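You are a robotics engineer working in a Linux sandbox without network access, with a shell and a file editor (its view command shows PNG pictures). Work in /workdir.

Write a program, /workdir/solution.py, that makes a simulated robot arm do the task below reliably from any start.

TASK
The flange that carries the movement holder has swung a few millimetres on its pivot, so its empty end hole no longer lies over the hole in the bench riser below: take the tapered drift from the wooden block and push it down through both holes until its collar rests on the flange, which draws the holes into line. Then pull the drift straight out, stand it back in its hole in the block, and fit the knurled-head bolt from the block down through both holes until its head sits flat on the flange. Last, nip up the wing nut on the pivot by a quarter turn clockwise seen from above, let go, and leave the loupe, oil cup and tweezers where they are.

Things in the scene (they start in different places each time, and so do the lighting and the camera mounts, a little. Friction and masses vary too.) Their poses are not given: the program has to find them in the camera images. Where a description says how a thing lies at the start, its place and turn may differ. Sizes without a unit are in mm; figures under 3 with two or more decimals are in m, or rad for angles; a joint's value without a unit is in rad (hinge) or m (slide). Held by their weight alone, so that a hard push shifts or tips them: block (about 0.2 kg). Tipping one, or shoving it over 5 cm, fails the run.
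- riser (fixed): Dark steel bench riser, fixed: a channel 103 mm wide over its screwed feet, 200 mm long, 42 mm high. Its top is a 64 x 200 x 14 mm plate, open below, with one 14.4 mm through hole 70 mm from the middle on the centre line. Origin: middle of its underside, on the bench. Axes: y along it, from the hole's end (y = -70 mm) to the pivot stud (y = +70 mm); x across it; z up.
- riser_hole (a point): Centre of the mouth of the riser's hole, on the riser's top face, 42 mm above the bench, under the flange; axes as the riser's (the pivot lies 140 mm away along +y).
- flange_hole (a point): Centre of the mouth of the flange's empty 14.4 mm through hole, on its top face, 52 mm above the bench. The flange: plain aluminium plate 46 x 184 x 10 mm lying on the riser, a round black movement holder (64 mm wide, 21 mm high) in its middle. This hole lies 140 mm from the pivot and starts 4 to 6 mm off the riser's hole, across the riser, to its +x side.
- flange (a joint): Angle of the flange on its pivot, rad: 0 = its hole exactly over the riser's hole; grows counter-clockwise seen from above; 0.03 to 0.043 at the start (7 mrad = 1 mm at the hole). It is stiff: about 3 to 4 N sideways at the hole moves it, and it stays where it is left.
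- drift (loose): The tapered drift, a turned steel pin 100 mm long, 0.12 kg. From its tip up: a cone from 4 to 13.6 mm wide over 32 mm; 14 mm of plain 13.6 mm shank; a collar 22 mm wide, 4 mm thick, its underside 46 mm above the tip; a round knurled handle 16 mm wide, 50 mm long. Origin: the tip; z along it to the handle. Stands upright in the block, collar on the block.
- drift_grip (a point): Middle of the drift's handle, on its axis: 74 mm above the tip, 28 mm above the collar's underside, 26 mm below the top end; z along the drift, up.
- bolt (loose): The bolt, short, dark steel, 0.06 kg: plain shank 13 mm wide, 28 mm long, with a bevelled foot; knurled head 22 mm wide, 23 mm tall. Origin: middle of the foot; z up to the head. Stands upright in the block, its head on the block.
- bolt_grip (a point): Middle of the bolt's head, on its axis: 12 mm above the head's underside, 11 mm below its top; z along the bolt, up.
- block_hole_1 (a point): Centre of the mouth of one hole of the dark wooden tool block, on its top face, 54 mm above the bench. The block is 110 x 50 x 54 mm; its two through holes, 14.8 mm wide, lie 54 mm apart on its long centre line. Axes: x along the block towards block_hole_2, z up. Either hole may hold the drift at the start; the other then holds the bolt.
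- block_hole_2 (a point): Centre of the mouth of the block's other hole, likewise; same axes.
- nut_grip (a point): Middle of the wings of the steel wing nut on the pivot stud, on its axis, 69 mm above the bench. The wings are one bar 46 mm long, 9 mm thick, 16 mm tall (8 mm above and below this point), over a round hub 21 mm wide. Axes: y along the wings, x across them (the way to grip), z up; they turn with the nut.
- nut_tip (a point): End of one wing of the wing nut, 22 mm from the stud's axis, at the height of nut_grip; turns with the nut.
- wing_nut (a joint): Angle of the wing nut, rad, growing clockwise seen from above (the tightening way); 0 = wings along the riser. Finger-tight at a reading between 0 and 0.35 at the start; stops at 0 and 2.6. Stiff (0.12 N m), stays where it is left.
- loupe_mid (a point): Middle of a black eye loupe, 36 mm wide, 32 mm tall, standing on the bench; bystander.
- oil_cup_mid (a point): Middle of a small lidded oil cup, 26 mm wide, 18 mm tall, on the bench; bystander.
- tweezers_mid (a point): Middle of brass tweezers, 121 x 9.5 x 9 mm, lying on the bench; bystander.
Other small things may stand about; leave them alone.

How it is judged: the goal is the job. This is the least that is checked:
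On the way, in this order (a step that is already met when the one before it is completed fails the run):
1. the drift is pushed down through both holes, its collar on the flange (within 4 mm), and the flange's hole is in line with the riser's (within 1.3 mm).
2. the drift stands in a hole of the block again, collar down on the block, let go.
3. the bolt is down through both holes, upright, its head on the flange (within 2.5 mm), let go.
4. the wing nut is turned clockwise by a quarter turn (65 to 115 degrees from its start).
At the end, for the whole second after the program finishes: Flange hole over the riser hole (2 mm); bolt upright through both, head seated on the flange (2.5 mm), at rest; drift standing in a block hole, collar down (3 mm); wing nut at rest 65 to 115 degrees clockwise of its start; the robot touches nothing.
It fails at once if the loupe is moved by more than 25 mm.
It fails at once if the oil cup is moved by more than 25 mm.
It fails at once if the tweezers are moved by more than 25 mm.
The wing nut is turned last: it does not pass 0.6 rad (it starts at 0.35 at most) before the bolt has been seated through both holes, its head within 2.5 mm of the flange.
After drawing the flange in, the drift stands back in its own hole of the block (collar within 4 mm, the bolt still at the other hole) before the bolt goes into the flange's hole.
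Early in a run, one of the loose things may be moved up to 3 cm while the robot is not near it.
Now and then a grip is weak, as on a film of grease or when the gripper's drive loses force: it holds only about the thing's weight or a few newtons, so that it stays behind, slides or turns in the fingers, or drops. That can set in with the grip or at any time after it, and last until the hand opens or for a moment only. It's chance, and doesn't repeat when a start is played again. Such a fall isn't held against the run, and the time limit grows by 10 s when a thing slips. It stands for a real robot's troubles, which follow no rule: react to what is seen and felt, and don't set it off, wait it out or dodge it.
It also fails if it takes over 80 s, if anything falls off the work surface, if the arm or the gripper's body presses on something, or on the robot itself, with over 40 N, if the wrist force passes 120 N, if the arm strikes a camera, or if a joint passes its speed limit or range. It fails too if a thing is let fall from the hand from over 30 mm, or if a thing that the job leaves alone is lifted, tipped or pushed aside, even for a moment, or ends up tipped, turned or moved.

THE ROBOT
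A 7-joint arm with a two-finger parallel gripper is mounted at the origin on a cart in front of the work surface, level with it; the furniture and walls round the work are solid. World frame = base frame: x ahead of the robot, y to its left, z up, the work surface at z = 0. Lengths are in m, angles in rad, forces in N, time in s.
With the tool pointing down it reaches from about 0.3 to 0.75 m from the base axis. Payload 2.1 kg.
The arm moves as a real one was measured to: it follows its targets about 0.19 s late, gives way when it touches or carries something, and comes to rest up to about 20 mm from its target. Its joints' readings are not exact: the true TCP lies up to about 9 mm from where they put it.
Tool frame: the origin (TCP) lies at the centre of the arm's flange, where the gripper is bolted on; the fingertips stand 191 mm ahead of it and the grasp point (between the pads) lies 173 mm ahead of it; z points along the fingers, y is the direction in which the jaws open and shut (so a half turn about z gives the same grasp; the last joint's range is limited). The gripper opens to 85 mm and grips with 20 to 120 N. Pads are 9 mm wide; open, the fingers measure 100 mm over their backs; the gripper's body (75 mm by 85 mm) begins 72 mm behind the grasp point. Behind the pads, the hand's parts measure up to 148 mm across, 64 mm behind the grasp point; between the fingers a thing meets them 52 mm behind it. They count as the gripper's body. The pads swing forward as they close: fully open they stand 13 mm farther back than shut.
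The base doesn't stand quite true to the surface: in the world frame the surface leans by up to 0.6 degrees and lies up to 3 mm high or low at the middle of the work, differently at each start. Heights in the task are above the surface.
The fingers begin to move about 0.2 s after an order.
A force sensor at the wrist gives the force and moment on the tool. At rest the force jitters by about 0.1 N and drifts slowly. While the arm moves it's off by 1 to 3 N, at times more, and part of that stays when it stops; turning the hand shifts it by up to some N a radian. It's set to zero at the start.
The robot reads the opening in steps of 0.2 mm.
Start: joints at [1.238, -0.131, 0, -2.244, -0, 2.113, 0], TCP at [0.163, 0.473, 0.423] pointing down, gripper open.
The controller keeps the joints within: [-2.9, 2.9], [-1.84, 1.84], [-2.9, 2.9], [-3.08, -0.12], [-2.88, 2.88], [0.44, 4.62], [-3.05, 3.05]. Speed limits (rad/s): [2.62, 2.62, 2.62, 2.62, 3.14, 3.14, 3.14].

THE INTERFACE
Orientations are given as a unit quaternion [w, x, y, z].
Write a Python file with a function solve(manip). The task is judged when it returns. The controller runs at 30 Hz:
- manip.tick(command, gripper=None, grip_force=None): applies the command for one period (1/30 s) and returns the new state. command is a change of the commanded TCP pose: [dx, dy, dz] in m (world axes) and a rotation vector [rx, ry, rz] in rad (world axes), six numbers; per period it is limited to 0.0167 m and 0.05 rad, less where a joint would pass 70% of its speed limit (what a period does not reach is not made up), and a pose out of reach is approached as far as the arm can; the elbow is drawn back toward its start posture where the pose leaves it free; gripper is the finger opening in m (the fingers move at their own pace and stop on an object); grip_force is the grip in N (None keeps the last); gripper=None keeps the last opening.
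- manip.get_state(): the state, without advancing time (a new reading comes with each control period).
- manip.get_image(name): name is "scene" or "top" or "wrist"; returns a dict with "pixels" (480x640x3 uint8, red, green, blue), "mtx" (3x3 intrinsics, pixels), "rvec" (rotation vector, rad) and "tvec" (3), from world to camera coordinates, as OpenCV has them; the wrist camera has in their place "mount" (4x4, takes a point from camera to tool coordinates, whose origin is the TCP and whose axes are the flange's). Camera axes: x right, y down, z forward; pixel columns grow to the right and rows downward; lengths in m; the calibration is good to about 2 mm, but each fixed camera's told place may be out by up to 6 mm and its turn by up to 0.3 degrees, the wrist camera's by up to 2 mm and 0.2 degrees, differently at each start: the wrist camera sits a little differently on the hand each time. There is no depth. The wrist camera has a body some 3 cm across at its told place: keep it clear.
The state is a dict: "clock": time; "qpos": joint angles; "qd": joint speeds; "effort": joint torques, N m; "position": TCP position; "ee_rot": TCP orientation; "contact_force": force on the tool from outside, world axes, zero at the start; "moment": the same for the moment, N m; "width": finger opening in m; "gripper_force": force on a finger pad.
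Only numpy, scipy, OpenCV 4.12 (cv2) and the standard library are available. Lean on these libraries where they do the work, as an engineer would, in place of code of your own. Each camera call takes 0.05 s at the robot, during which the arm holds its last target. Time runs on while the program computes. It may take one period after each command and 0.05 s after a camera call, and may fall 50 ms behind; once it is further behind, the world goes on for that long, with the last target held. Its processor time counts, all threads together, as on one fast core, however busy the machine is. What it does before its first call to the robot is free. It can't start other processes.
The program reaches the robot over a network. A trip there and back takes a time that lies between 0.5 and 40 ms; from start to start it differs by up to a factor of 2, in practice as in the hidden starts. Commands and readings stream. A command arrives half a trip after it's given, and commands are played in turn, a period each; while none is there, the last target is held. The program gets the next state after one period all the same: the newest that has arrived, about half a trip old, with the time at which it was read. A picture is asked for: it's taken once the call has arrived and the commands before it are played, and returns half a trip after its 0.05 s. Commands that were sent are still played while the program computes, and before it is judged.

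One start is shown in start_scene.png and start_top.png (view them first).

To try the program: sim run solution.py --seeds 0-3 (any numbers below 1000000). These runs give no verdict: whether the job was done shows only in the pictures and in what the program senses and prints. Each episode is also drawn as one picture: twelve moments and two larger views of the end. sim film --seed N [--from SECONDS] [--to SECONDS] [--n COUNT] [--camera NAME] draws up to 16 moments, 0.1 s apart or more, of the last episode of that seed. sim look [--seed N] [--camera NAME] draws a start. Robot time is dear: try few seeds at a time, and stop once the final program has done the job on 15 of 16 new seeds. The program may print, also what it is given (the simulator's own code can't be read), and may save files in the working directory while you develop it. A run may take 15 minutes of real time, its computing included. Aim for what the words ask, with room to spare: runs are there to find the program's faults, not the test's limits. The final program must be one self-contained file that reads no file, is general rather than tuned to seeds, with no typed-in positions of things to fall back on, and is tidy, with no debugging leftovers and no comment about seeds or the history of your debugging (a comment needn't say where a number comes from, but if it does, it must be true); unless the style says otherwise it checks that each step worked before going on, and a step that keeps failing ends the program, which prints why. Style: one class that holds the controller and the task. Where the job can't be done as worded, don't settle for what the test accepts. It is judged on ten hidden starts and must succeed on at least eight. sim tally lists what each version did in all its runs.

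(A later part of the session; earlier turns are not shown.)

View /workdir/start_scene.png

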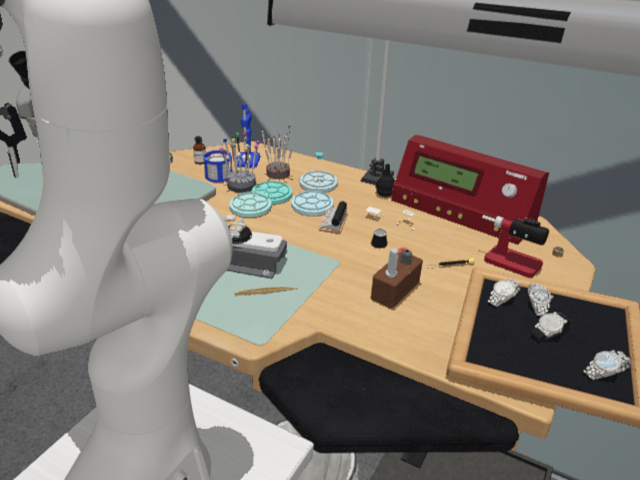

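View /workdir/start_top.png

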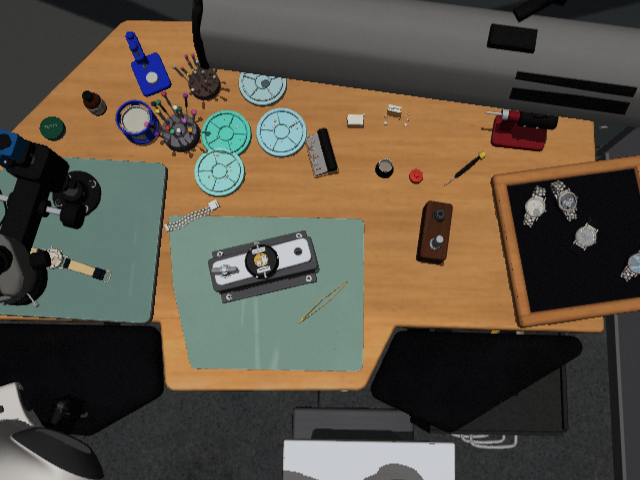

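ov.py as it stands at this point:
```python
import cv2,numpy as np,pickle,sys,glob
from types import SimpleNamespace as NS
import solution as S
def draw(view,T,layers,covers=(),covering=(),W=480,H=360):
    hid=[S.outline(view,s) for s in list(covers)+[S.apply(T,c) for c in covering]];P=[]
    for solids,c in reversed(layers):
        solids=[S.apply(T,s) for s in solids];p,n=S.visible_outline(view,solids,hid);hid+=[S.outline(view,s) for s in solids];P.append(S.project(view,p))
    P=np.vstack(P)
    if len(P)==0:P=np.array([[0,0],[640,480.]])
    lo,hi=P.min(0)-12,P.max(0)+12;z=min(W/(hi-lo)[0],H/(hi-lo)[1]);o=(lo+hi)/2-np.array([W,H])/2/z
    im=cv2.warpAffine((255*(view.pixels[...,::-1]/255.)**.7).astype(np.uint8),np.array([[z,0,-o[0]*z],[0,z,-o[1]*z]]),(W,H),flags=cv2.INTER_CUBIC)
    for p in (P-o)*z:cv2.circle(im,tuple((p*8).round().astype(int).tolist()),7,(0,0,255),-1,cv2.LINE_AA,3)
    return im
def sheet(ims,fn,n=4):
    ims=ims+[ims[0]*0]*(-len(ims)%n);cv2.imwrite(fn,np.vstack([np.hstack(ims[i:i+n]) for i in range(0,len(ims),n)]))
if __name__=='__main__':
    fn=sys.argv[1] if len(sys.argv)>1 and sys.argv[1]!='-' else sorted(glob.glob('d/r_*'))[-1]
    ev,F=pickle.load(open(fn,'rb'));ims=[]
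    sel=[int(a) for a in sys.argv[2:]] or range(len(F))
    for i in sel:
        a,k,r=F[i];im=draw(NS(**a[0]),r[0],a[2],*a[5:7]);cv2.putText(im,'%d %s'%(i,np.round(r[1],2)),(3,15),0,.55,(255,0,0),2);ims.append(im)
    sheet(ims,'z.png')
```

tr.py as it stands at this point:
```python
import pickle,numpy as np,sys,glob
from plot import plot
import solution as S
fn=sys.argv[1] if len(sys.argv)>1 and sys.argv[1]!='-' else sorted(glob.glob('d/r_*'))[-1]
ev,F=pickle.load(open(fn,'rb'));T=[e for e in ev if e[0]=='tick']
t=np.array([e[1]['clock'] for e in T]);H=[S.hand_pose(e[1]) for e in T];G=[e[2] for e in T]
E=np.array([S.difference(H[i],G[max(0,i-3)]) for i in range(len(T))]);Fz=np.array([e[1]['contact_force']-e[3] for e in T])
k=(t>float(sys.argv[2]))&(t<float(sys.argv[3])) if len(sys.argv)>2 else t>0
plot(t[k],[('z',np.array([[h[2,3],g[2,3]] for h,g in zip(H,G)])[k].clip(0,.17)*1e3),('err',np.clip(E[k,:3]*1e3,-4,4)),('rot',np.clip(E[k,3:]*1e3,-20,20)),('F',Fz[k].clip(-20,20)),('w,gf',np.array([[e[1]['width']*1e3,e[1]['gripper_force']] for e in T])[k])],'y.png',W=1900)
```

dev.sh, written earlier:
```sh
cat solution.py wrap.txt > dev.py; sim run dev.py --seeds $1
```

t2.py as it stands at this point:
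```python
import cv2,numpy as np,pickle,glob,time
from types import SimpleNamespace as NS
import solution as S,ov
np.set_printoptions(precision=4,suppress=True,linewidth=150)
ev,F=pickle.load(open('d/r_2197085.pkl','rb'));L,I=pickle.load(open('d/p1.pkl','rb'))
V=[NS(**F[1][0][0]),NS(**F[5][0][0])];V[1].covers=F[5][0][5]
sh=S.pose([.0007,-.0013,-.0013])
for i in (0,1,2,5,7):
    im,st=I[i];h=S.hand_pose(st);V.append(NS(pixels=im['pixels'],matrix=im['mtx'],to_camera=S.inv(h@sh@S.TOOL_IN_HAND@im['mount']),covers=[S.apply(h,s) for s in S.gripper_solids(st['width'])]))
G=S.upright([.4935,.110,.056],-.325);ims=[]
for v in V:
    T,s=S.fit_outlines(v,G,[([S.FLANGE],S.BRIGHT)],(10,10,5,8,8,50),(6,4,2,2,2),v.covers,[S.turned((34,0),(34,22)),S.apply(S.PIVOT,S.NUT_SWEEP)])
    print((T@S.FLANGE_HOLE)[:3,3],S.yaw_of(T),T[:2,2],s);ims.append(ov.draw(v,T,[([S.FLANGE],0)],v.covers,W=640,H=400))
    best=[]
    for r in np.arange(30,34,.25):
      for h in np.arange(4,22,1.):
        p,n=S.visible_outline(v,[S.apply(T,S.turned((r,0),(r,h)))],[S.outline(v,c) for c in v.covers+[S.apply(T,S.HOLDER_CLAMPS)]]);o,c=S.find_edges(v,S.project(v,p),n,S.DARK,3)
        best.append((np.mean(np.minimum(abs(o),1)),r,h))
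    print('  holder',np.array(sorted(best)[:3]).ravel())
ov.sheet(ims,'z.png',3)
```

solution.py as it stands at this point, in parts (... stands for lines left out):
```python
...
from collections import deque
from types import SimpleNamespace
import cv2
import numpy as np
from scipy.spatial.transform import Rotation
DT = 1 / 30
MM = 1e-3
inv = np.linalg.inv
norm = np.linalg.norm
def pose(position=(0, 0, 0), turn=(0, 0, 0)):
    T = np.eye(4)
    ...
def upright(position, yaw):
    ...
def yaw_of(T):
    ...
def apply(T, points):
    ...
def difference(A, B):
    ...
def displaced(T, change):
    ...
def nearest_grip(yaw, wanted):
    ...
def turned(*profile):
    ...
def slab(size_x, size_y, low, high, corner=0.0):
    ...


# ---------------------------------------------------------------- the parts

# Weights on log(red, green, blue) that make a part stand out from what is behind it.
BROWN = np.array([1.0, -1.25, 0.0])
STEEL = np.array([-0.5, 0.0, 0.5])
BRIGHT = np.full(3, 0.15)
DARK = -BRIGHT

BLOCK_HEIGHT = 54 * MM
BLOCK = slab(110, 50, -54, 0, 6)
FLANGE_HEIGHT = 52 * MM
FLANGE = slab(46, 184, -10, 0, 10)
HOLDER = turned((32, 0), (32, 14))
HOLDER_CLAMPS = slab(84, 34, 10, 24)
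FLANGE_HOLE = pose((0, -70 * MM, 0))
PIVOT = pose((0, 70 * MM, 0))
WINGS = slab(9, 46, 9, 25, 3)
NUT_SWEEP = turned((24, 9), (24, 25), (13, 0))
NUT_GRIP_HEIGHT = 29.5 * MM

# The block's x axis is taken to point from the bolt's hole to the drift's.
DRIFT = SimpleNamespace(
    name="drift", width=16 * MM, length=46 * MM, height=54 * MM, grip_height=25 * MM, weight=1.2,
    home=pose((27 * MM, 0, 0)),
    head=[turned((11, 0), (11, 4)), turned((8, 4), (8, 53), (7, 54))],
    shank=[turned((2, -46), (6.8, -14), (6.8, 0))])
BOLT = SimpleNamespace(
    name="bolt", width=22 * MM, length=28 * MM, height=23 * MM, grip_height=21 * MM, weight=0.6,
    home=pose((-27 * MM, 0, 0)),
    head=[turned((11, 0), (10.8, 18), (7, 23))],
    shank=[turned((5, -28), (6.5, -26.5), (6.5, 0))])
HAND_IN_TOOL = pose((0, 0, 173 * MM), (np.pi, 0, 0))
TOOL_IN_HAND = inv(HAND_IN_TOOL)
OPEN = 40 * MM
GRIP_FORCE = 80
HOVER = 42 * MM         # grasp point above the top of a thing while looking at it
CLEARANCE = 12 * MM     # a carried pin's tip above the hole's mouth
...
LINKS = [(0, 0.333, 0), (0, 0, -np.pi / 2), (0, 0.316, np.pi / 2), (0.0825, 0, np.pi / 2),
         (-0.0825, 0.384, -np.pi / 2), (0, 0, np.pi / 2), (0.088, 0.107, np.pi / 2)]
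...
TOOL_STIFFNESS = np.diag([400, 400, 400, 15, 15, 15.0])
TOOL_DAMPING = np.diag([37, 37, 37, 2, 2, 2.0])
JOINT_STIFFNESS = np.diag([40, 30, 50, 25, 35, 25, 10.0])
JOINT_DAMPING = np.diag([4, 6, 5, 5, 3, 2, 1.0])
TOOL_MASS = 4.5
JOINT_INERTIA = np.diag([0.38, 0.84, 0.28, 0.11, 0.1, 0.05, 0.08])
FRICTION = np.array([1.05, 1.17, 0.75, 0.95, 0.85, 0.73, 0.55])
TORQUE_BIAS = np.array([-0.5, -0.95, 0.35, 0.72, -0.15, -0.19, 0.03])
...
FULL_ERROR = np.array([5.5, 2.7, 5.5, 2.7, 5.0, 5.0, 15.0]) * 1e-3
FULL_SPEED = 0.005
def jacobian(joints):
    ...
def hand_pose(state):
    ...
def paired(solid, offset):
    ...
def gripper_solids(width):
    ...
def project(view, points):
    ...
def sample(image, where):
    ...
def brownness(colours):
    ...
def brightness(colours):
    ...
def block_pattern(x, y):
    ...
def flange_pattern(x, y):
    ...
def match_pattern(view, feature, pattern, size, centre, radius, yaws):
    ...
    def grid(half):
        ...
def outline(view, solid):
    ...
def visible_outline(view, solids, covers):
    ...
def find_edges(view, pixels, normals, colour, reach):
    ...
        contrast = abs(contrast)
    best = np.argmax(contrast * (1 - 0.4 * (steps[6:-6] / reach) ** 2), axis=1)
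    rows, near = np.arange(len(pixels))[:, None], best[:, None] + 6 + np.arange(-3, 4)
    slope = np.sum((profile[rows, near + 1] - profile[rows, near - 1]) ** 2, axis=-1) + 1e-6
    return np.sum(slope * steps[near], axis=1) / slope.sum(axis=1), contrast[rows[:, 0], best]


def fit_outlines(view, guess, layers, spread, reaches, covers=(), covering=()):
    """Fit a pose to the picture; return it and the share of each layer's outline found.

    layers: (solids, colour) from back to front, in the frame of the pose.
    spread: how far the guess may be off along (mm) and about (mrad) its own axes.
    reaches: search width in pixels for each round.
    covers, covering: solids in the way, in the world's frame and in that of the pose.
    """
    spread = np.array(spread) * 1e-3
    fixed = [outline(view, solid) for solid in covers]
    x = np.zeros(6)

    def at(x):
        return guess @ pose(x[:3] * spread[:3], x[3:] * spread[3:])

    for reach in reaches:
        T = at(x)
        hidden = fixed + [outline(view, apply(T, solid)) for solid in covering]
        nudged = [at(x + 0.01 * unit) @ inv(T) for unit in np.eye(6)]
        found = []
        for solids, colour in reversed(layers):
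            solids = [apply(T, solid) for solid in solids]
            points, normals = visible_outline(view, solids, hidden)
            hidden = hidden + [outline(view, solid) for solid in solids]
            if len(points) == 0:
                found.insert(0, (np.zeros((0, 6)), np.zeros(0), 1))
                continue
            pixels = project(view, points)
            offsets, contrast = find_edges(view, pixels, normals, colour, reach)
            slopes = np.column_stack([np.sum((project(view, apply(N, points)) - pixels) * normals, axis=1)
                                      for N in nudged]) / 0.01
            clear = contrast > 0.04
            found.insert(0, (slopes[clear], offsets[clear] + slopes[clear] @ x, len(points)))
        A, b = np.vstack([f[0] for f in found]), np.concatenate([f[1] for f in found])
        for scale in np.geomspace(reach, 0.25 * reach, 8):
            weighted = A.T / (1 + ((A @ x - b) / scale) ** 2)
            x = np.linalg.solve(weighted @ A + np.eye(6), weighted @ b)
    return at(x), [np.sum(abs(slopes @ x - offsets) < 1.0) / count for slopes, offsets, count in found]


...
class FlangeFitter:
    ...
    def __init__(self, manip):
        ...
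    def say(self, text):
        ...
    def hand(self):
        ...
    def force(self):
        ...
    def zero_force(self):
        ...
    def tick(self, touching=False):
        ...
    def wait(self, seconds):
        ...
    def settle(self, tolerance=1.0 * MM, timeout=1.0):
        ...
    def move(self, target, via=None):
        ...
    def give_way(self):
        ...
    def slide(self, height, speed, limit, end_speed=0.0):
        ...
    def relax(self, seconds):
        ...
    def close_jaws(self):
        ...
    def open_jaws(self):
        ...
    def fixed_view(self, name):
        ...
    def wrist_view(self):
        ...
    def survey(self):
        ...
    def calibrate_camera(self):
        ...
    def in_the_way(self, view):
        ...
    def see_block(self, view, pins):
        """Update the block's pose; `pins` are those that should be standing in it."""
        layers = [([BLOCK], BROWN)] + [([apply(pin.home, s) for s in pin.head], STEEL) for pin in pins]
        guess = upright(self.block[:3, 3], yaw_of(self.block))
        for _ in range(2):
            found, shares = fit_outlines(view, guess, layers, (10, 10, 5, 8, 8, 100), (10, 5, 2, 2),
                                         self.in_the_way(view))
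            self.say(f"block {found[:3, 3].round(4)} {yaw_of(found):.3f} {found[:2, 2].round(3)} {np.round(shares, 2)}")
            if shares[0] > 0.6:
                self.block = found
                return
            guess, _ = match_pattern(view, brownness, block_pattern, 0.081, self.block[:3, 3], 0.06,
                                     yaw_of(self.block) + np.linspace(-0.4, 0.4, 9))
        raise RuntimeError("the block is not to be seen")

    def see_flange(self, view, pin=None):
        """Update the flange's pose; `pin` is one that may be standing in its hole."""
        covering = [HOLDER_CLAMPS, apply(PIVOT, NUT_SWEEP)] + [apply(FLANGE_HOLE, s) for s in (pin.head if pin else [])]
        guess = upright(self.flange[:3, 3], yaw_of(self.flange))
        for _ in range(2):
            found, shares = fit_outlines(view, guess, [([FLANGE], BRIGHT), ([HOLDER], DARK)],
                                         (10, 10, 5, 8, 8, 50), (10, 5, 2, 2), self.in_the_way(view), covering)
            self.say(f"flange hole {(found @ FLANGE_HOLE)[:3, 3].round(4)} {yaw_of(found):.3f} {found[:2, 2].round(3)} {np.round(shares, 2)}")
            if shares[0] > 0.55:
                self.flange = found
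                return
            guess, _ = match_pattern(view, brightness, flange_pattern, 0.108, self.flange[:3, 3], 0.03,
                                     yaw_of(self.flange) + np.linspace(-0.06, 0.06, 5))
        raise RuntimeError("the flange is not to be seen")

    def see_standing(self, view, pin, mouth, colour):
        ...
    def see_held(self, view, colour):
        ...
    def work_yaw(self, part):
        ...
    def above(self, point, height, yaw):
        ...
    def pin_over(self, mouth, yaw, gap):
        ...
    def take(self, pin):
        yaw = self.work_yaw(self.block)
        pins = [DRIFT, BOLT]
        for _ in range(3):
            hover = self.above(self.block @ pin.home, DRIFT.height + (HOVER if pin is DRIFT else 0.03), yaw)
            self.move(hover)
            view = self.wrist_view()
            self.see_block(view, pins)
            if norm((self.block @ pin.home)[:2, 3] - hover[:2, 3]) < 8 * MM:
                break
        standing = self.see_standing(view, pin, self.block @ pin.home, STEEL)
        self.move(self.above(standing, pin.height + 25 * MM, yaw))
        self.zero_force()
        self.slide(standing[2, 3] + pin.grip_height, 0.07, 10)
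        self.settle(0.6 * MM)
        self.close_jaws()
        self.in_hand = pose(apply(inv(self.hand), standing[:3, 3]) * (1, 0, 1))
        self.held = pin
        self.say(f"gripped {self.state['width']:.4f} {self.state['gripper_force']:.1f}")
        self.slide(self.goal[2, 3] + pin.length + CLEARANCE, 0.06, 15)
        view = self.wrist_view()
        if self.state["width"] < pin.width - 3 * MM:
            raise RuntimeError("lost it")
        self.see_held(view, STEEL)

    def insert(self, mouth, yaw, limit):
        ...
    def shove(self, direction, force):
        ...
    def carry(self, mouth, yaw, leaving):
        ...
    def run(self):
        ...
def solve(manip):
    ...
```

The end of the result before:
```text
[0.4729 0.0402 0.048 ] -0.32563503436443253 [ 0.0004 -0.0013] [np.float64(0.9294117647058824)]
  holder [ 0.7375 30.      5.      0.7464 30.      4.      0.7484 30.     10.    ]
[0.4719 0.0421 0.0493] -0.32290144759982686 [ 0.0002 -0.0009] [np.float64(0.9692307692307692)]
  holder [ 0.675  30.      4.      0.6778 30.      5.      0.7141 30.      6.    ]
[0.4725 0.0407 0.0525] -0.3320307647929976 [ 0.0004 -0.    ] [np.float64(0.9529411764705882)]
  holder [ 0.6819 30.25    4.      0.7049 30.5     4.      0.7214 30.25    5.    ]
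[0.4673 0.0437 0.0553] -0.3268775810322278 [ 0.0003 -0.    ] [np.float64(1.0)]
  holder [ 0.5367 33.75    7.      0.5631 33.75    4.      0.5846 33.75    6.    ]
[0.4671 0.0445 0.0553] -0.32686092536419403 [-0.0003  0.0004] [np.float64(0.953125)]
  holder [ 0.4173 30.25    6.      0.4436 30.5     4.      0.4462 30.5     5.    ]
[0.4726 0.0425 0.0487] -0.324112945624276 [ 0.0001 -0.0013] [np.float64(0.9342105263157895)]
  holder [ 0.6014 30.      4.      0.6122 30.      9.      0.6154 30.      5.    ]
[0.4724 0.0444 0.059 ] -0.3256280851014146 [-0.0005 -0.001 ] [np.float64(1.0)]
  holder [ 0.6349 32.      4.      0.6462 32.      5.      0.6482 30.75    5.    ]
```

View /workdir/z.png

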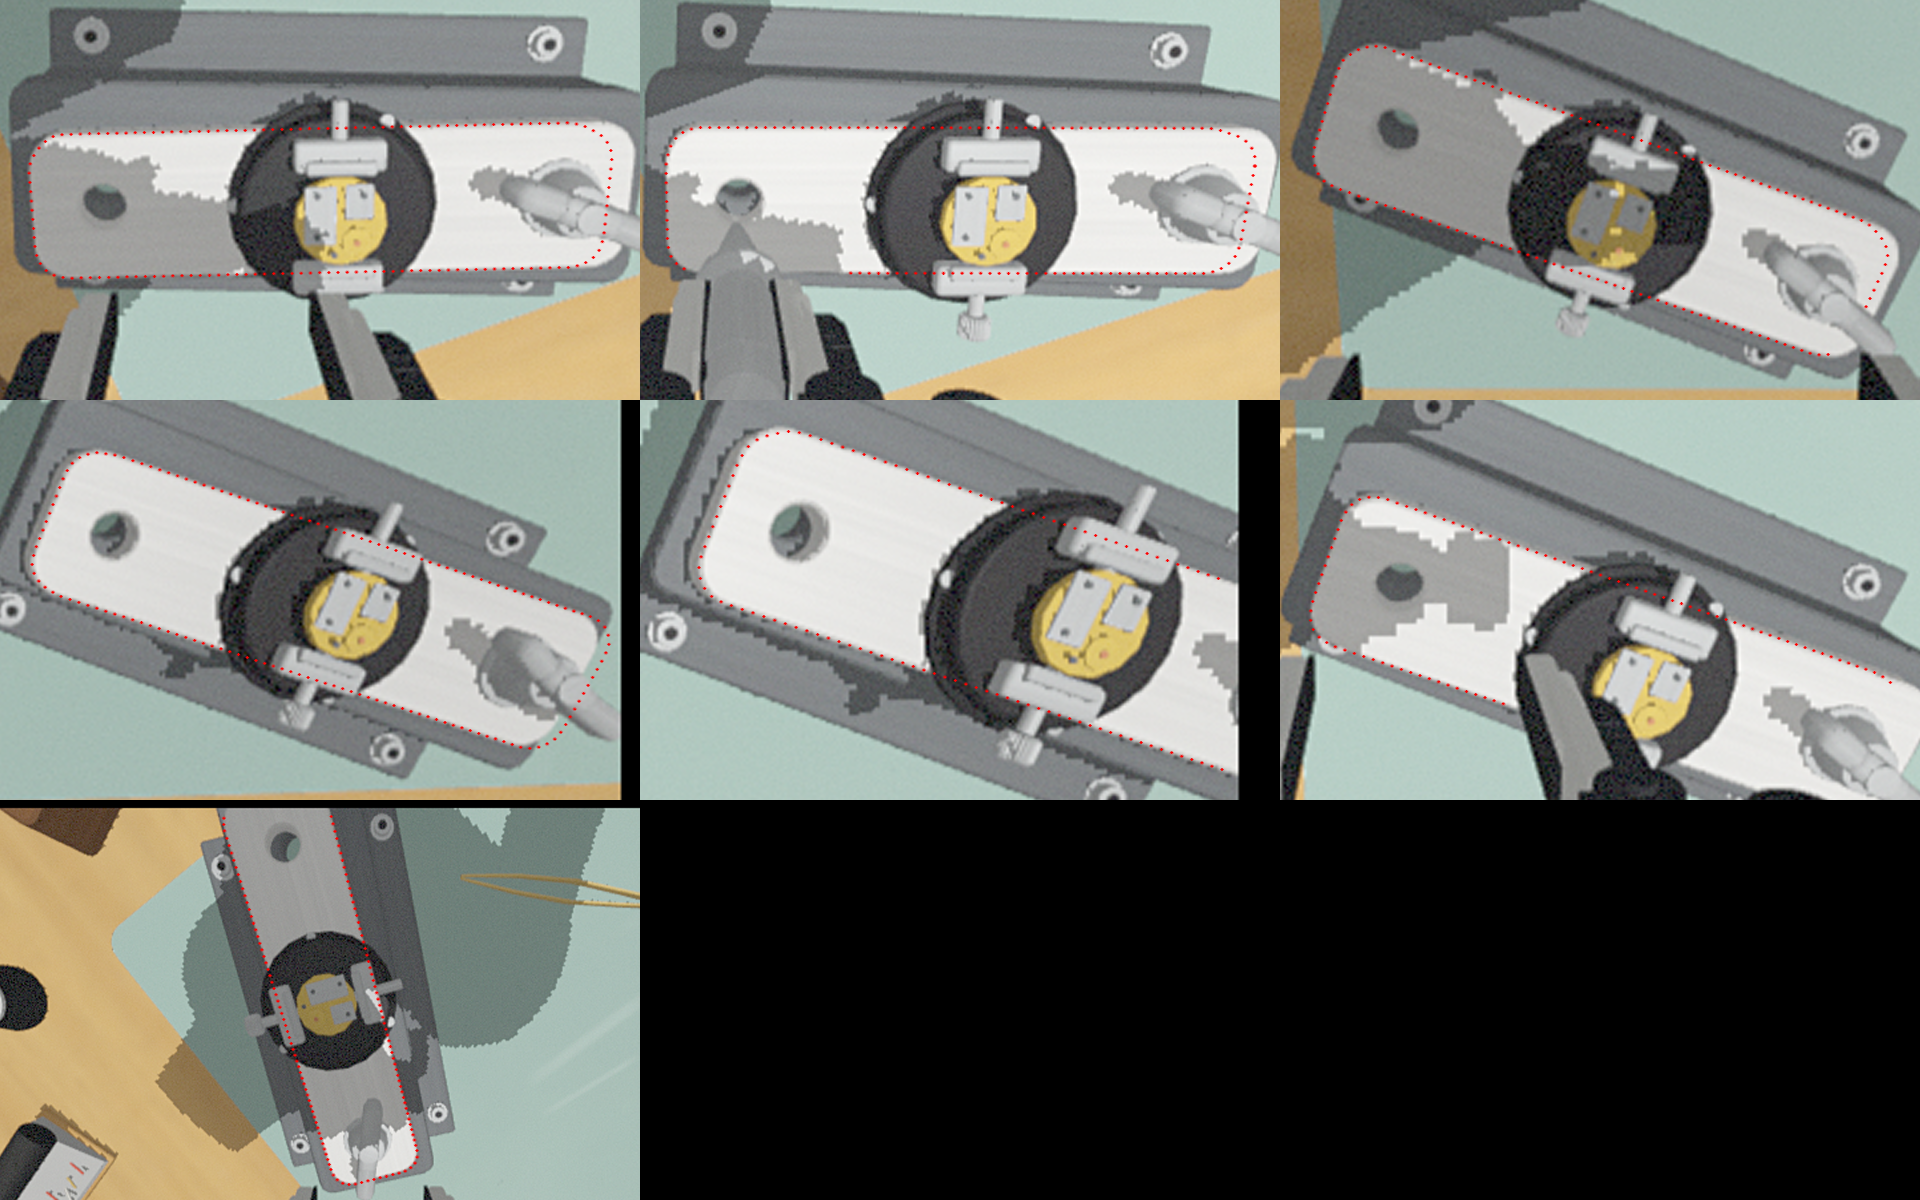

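```bash
cd /workdir; python3 - <<'E'
s=open('solution.py').read()
s=s.replace("def fit_outlines(view, guess, layers, spread, reaches, covers=(), covering=()):","def fit_outlines(view, guess, layers, spread, reaches, covers=(), covering=(), floor=-np.inf):")
s=s.replace("""    covers, covering: solids in the way, in the world's frame and in that of the pose.
""","""    covers, covering: solids in the way, in the world's frame and in that of the pose.
    floor: outlines below this height, in the frame of the pose, are not used.
""")
s=s.replace("""            hidden = hidden + [outline(view, solid) for solid in solids]
""","""            usable = apply(inv(T), points)[:, 2] > floor
            points, normals = points[usable], normals[usable]
            hidden = hidden + [outline(view, solid) for solid in solids]
""")
s=s.replace("BRIGHT = np.full(3, 0.15)","ALUMINIUM = np.array([0.35, -0.15, 0.25])\nBRIGHT = np.full(3, 0.15)")
s=s.replace("PIVOT = pose(","HOLE_MOUTH = apply(FLANGE_HOLE, turned((7.2, 0)))\nPIVOT = pose(")
open('solution.py','w').write(s)
s=open('t2.py').read()
s=s.replace("[([S.FLANGE],S.BRIGHT)],(10,10,5,8,8,50),(6,4,2,2,2),v.covers,[S.turned((34,0),(34,22)),S.apply(S.PIVOT,S.NUT_SWEEP)])","[([S.FLANGE],S.ALUMINIUM),([S.HOLE_MOUTH],S.DARK)],(10,10,5,8,8,50),(8,6,4,2,2,2),v.covers,[S.turned((34,0),(34,22)),S.apply(S.PIVOT,S.WINGS*1.3)],-.0005)").replace("[([S.FLANGE],0)]","[([S.FLANGE[20:]],0),([S.HOLE_MOUTH],0)]")
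open('t2.py','w').write(s)
E
python3 t2.py
```

View /workdir/z.png

```text
[0.4699 0.0433 0.0576] -0.3251581547291594 [ 0.0002 -0.0016] [np.float64(0.9821428571428571), np.float64(0.43333333333333335)]
  holder [ 0.2079 31.5     4.      0.2936 31.25    5.      0.3212 31.5     5.    ]
[0.4688 0.0439 0.0572] -0.3255907301428194 [0.0002 0.0004] [np.float64(1.0), np.float64(0.7142857142857143)]
  holder [ 0.3861 31.5     5.      0.4197 31.25    6.      0.4371 31.25    5.    ]
[0.4711 0.0424 0.0581] -0.3274088979729906 [-0.0002 -0.0005] [np.float64(1.0), np.float64(0.5185185185185185)]
  holder [ 0.2007 31.5     4.      0.2737 31.25    5.      0.3062 31.25    4.    ]
[0.4664 0.041  0.0548] -0.3272414929304124 [0.     0.0031] [np.float64(1.0), np.float64(1.0)]
  holder [ 0.3774 31.25    4.      0.3802 31.25    7.      0.3869 31.25    6.    ]
[0.4661 0.0415 0.0554] -0.32632988119652634 [-0.0004 -0.0008] [np.float64(1.0), np.float64(0.9142857142857143)]
  holder [ 0.3719 31.25    6.      0.3746 31.25    4.      0.3802 31.25    5.    ]
[0.4698 0.0436 0.0558] -0.3255677782417573 [-0.0002 -0.    ] [np.float64(0.8260869565217391), np.float64(0.3870967741935484)]
  holder [ 0.2914 31.25    7.      0.3279 31.25    6.      0.3309 31.      7.    ]
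[0.4722 0.0439 0.0589] -0.3261098236050713 [-0.0005  0.0011] [np.float64(0.9875), np.float64(0.47619047619047616)]
  holder [ 0.2407 31.5     4.      0.2842 31.25    6.      0.3032 31.5     5.    ]
```

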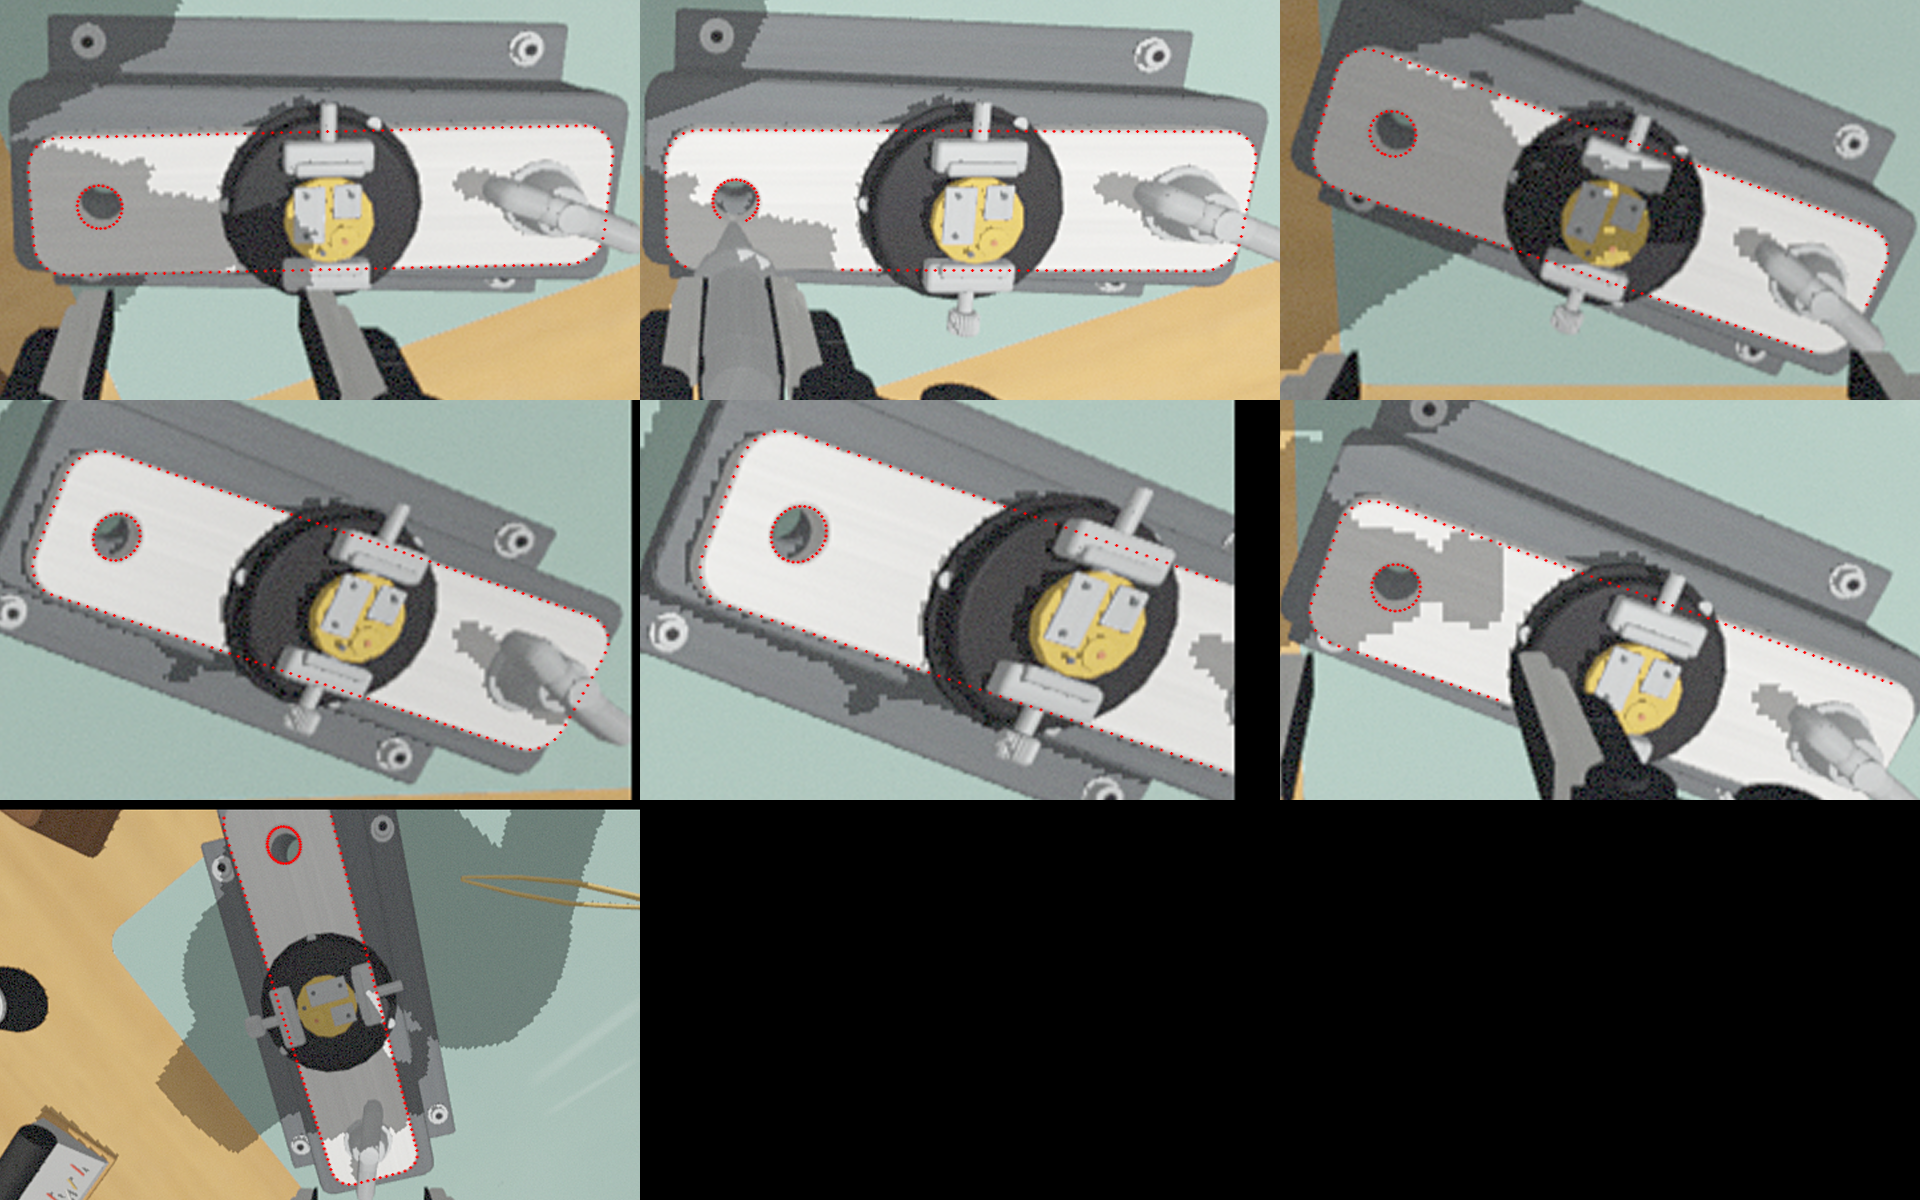

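```bash
cd /workdir; python3 - <<'E'
s=open('solution.py').read()
s=s.replace("HOLDER = turned((32, 0), (32, 14))\nHOLDER_CLAMPS = slab(84, 34, 10, 24)\n","HOLDER = turned((33, 0), (33, 21))\n")
s=s.replace("covering = [HOLDER_CLAMPS, apply(PIVOT, NUT_SWEEP)] +","covering = [HOLDER, apply(PIVOT, NUT_SWEEP)] +")
s=s.replace("NUT_SWEEP = turned((24, 9), (24, 25), (13, 0))","NUT_SWEEP = slab(26, 48, 0, 25, 10)")
s=s.replace("""[([FLANGE], BRIGHT), ([HOLDER], DARK)],
                                         (10, 10, 5, 8, 8, 50), (10, 5, 2, 2), self.in_the_way(view), covering)""","""[([FLANGE], ALUMINIUM), ([HOLE_MOUTH], DARK)],
                                         (10, 10, 6, 12, 12, 50), (12, 8, 5, 3, 2), self.in_the_way(view),
                                         covering, floor=-0.5 * MM)""")
s=s.replace("(10, 10, 5, 8, 8, 100)","(10, 10, 6, 12, 12, 100)")
s=s.replace("weighted = A.T / (1 + ((A @ x - b) / scale) ** 2)","weighted = A.T / (scale ** 2 + (A @ x - b) ** 2)")
s=s.replace("pin.width - 3 * MM","pin.width - 6 * MM")
open('solution.py','w').write(s)
E
sh dev.sh 0; python3 ov.py; python3 tr.py
```

View /workdir/z.png

View /workdir/y.png

```text
seed 0: ran (51.73 s, 0.12 s of it while the program computed)
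  peaks (forces smoothed over 0.04 s; joint_speed as a share of its limit): {'wrist_N': 9.09, 'joint_speed': 0.5}
  printed:
      0.0 s  top [0.491 0.114 0.052] -0.35 score 1.00
      0.0 s  top [ 0.506 -0.06   0.054] 0.35 score 0.81
      3.0 s  pads [ 0.0007 -0.0013 -0.0013] 1.00
      3.5 s  flange hole [0.4699 0.0432 0.0571] -0.325 [ 0.001 -0.005] [0.98 0.4 ]
      4.9 s  block [ 0.5106 -0.0653  0.0579] 0.368 [-0.022  0.003] [0.99 0.82 1.  ]
      4.9 s  drift standing [ 0.0007 -0.     -0.0002] 0.93
      7.3 s  gripped 0.0137 78.3
      8.9 s  drift held [ 0.0009  0.0002 -0.027 ] [-0.004  0.007] was [-0.0002 -0.     -0.0251] 0.88
     11.1 s  flange hole [0.4688 0.0437 0.0572] -0.326 [ 0.002 -0.   ] [1.   0.65]
     11.1 s  drift held [ 0.0012  0.     -0.0278] [-0.008  0.002] was [-0.0002 -0.     -0.0251] 0.83
     14.9 s  drift stopped at [-0.0011  0.0021 -0.0012] [0.4643 0.0469 0.056 ] force [-4.1  0.7  9.1]
     16.7 s  shoved [0.4628 0.0475 0.0589] [ 4.5 -1.4 -0.9]
     17.3 s  relaxed [0.4628 0.0474 0.0605] [ 3.3 -0.8  0.2]
     18.3 s  flange hole [0.4631 0.0472 0.0568] -0.363 [-0.001 -0.   ] [1. 0.]
     20.0 s  flange hole [0.4633 0.0461 0.0575] -0.369 [-0.003  0.002] [1.  0.8]
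     20.0 s  drift held [ 0.0014  0.     -0.0281] [-0.006  0.003] was [-0.0002 -0.     -0.0251] 0.72
     22.2 s  block [ 0.5108 -0.0659  0.058 ] 0.358 [-0.015 -0.   ] [0.99 1.  ]
     22.2 s  drift held [ 0.0005  0.0004 -0.0258] [-0.007  0.011] was [-0.0002 -0.     -0.0251] 0.82
     26.1 s  drift stopped at [ 0.0006  0.0004 -0.0003] [ 0.5366 -0.056   0.0581] force [-1.6  0.4  6.3]
     29.2 s  block [ 0.5108 -0.065   0.0579] 0.353 [-0.003  0.007] [1.   0.82 1.  ]
     29.2 s  bolt standing [ 0.0002  0.     -0.0003] 1.00
     32.1 s  gripped 0.0168 80.1
     33.3 s  bolt held [ 0.0011 -0.     -0.0205] [-0.026  0.002] was [ 0.0002 -0.     -0.0217] 0.95
     35.0 s  flange hole [0.4629 0.0466 0.0581] -0.369 [0.001 0.006] [1.   0.89]
     35.0 s  bolt held [ 0.0015 -0.0001 -0.0219] [0.003 0.001] was [ 0.0002 -0.     -0.0217] 0.83
     38.3 s  bolt stopped at [ 0.0005  0.0004 -0.0022] [0.4634 0.047  0.0559] force [-2.3  0.1  6.9]
     40.2 s  flange hole [0.4634 0.0463 0.057 ] -0.365 [-0.001 -0.   ] [1. 0.]
     40.2 s  bolt standing [ 0.0004 -0.0005 -0.0004] 1.00
     43.5 s  flange hole [0.4664 0.0459 0.0586] -0.368 [-0.003 -0.002] [1. 0.]
     45.4 s  nut gripped 0.0119 [-1.   0.4  1.6]
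     48.2 s  nut turned 0.0119 [ 3.1 -6.2 -1.4] 1.565
     50.4 s  flange hole [0.4664 0.0461 0.0582] -0.370 [-0. -0.] [0.6 0. ]
    d/r_2199699.pkl
seed 0 drawn, picture: /workdir/pics/film_6_0.png
1 run
```

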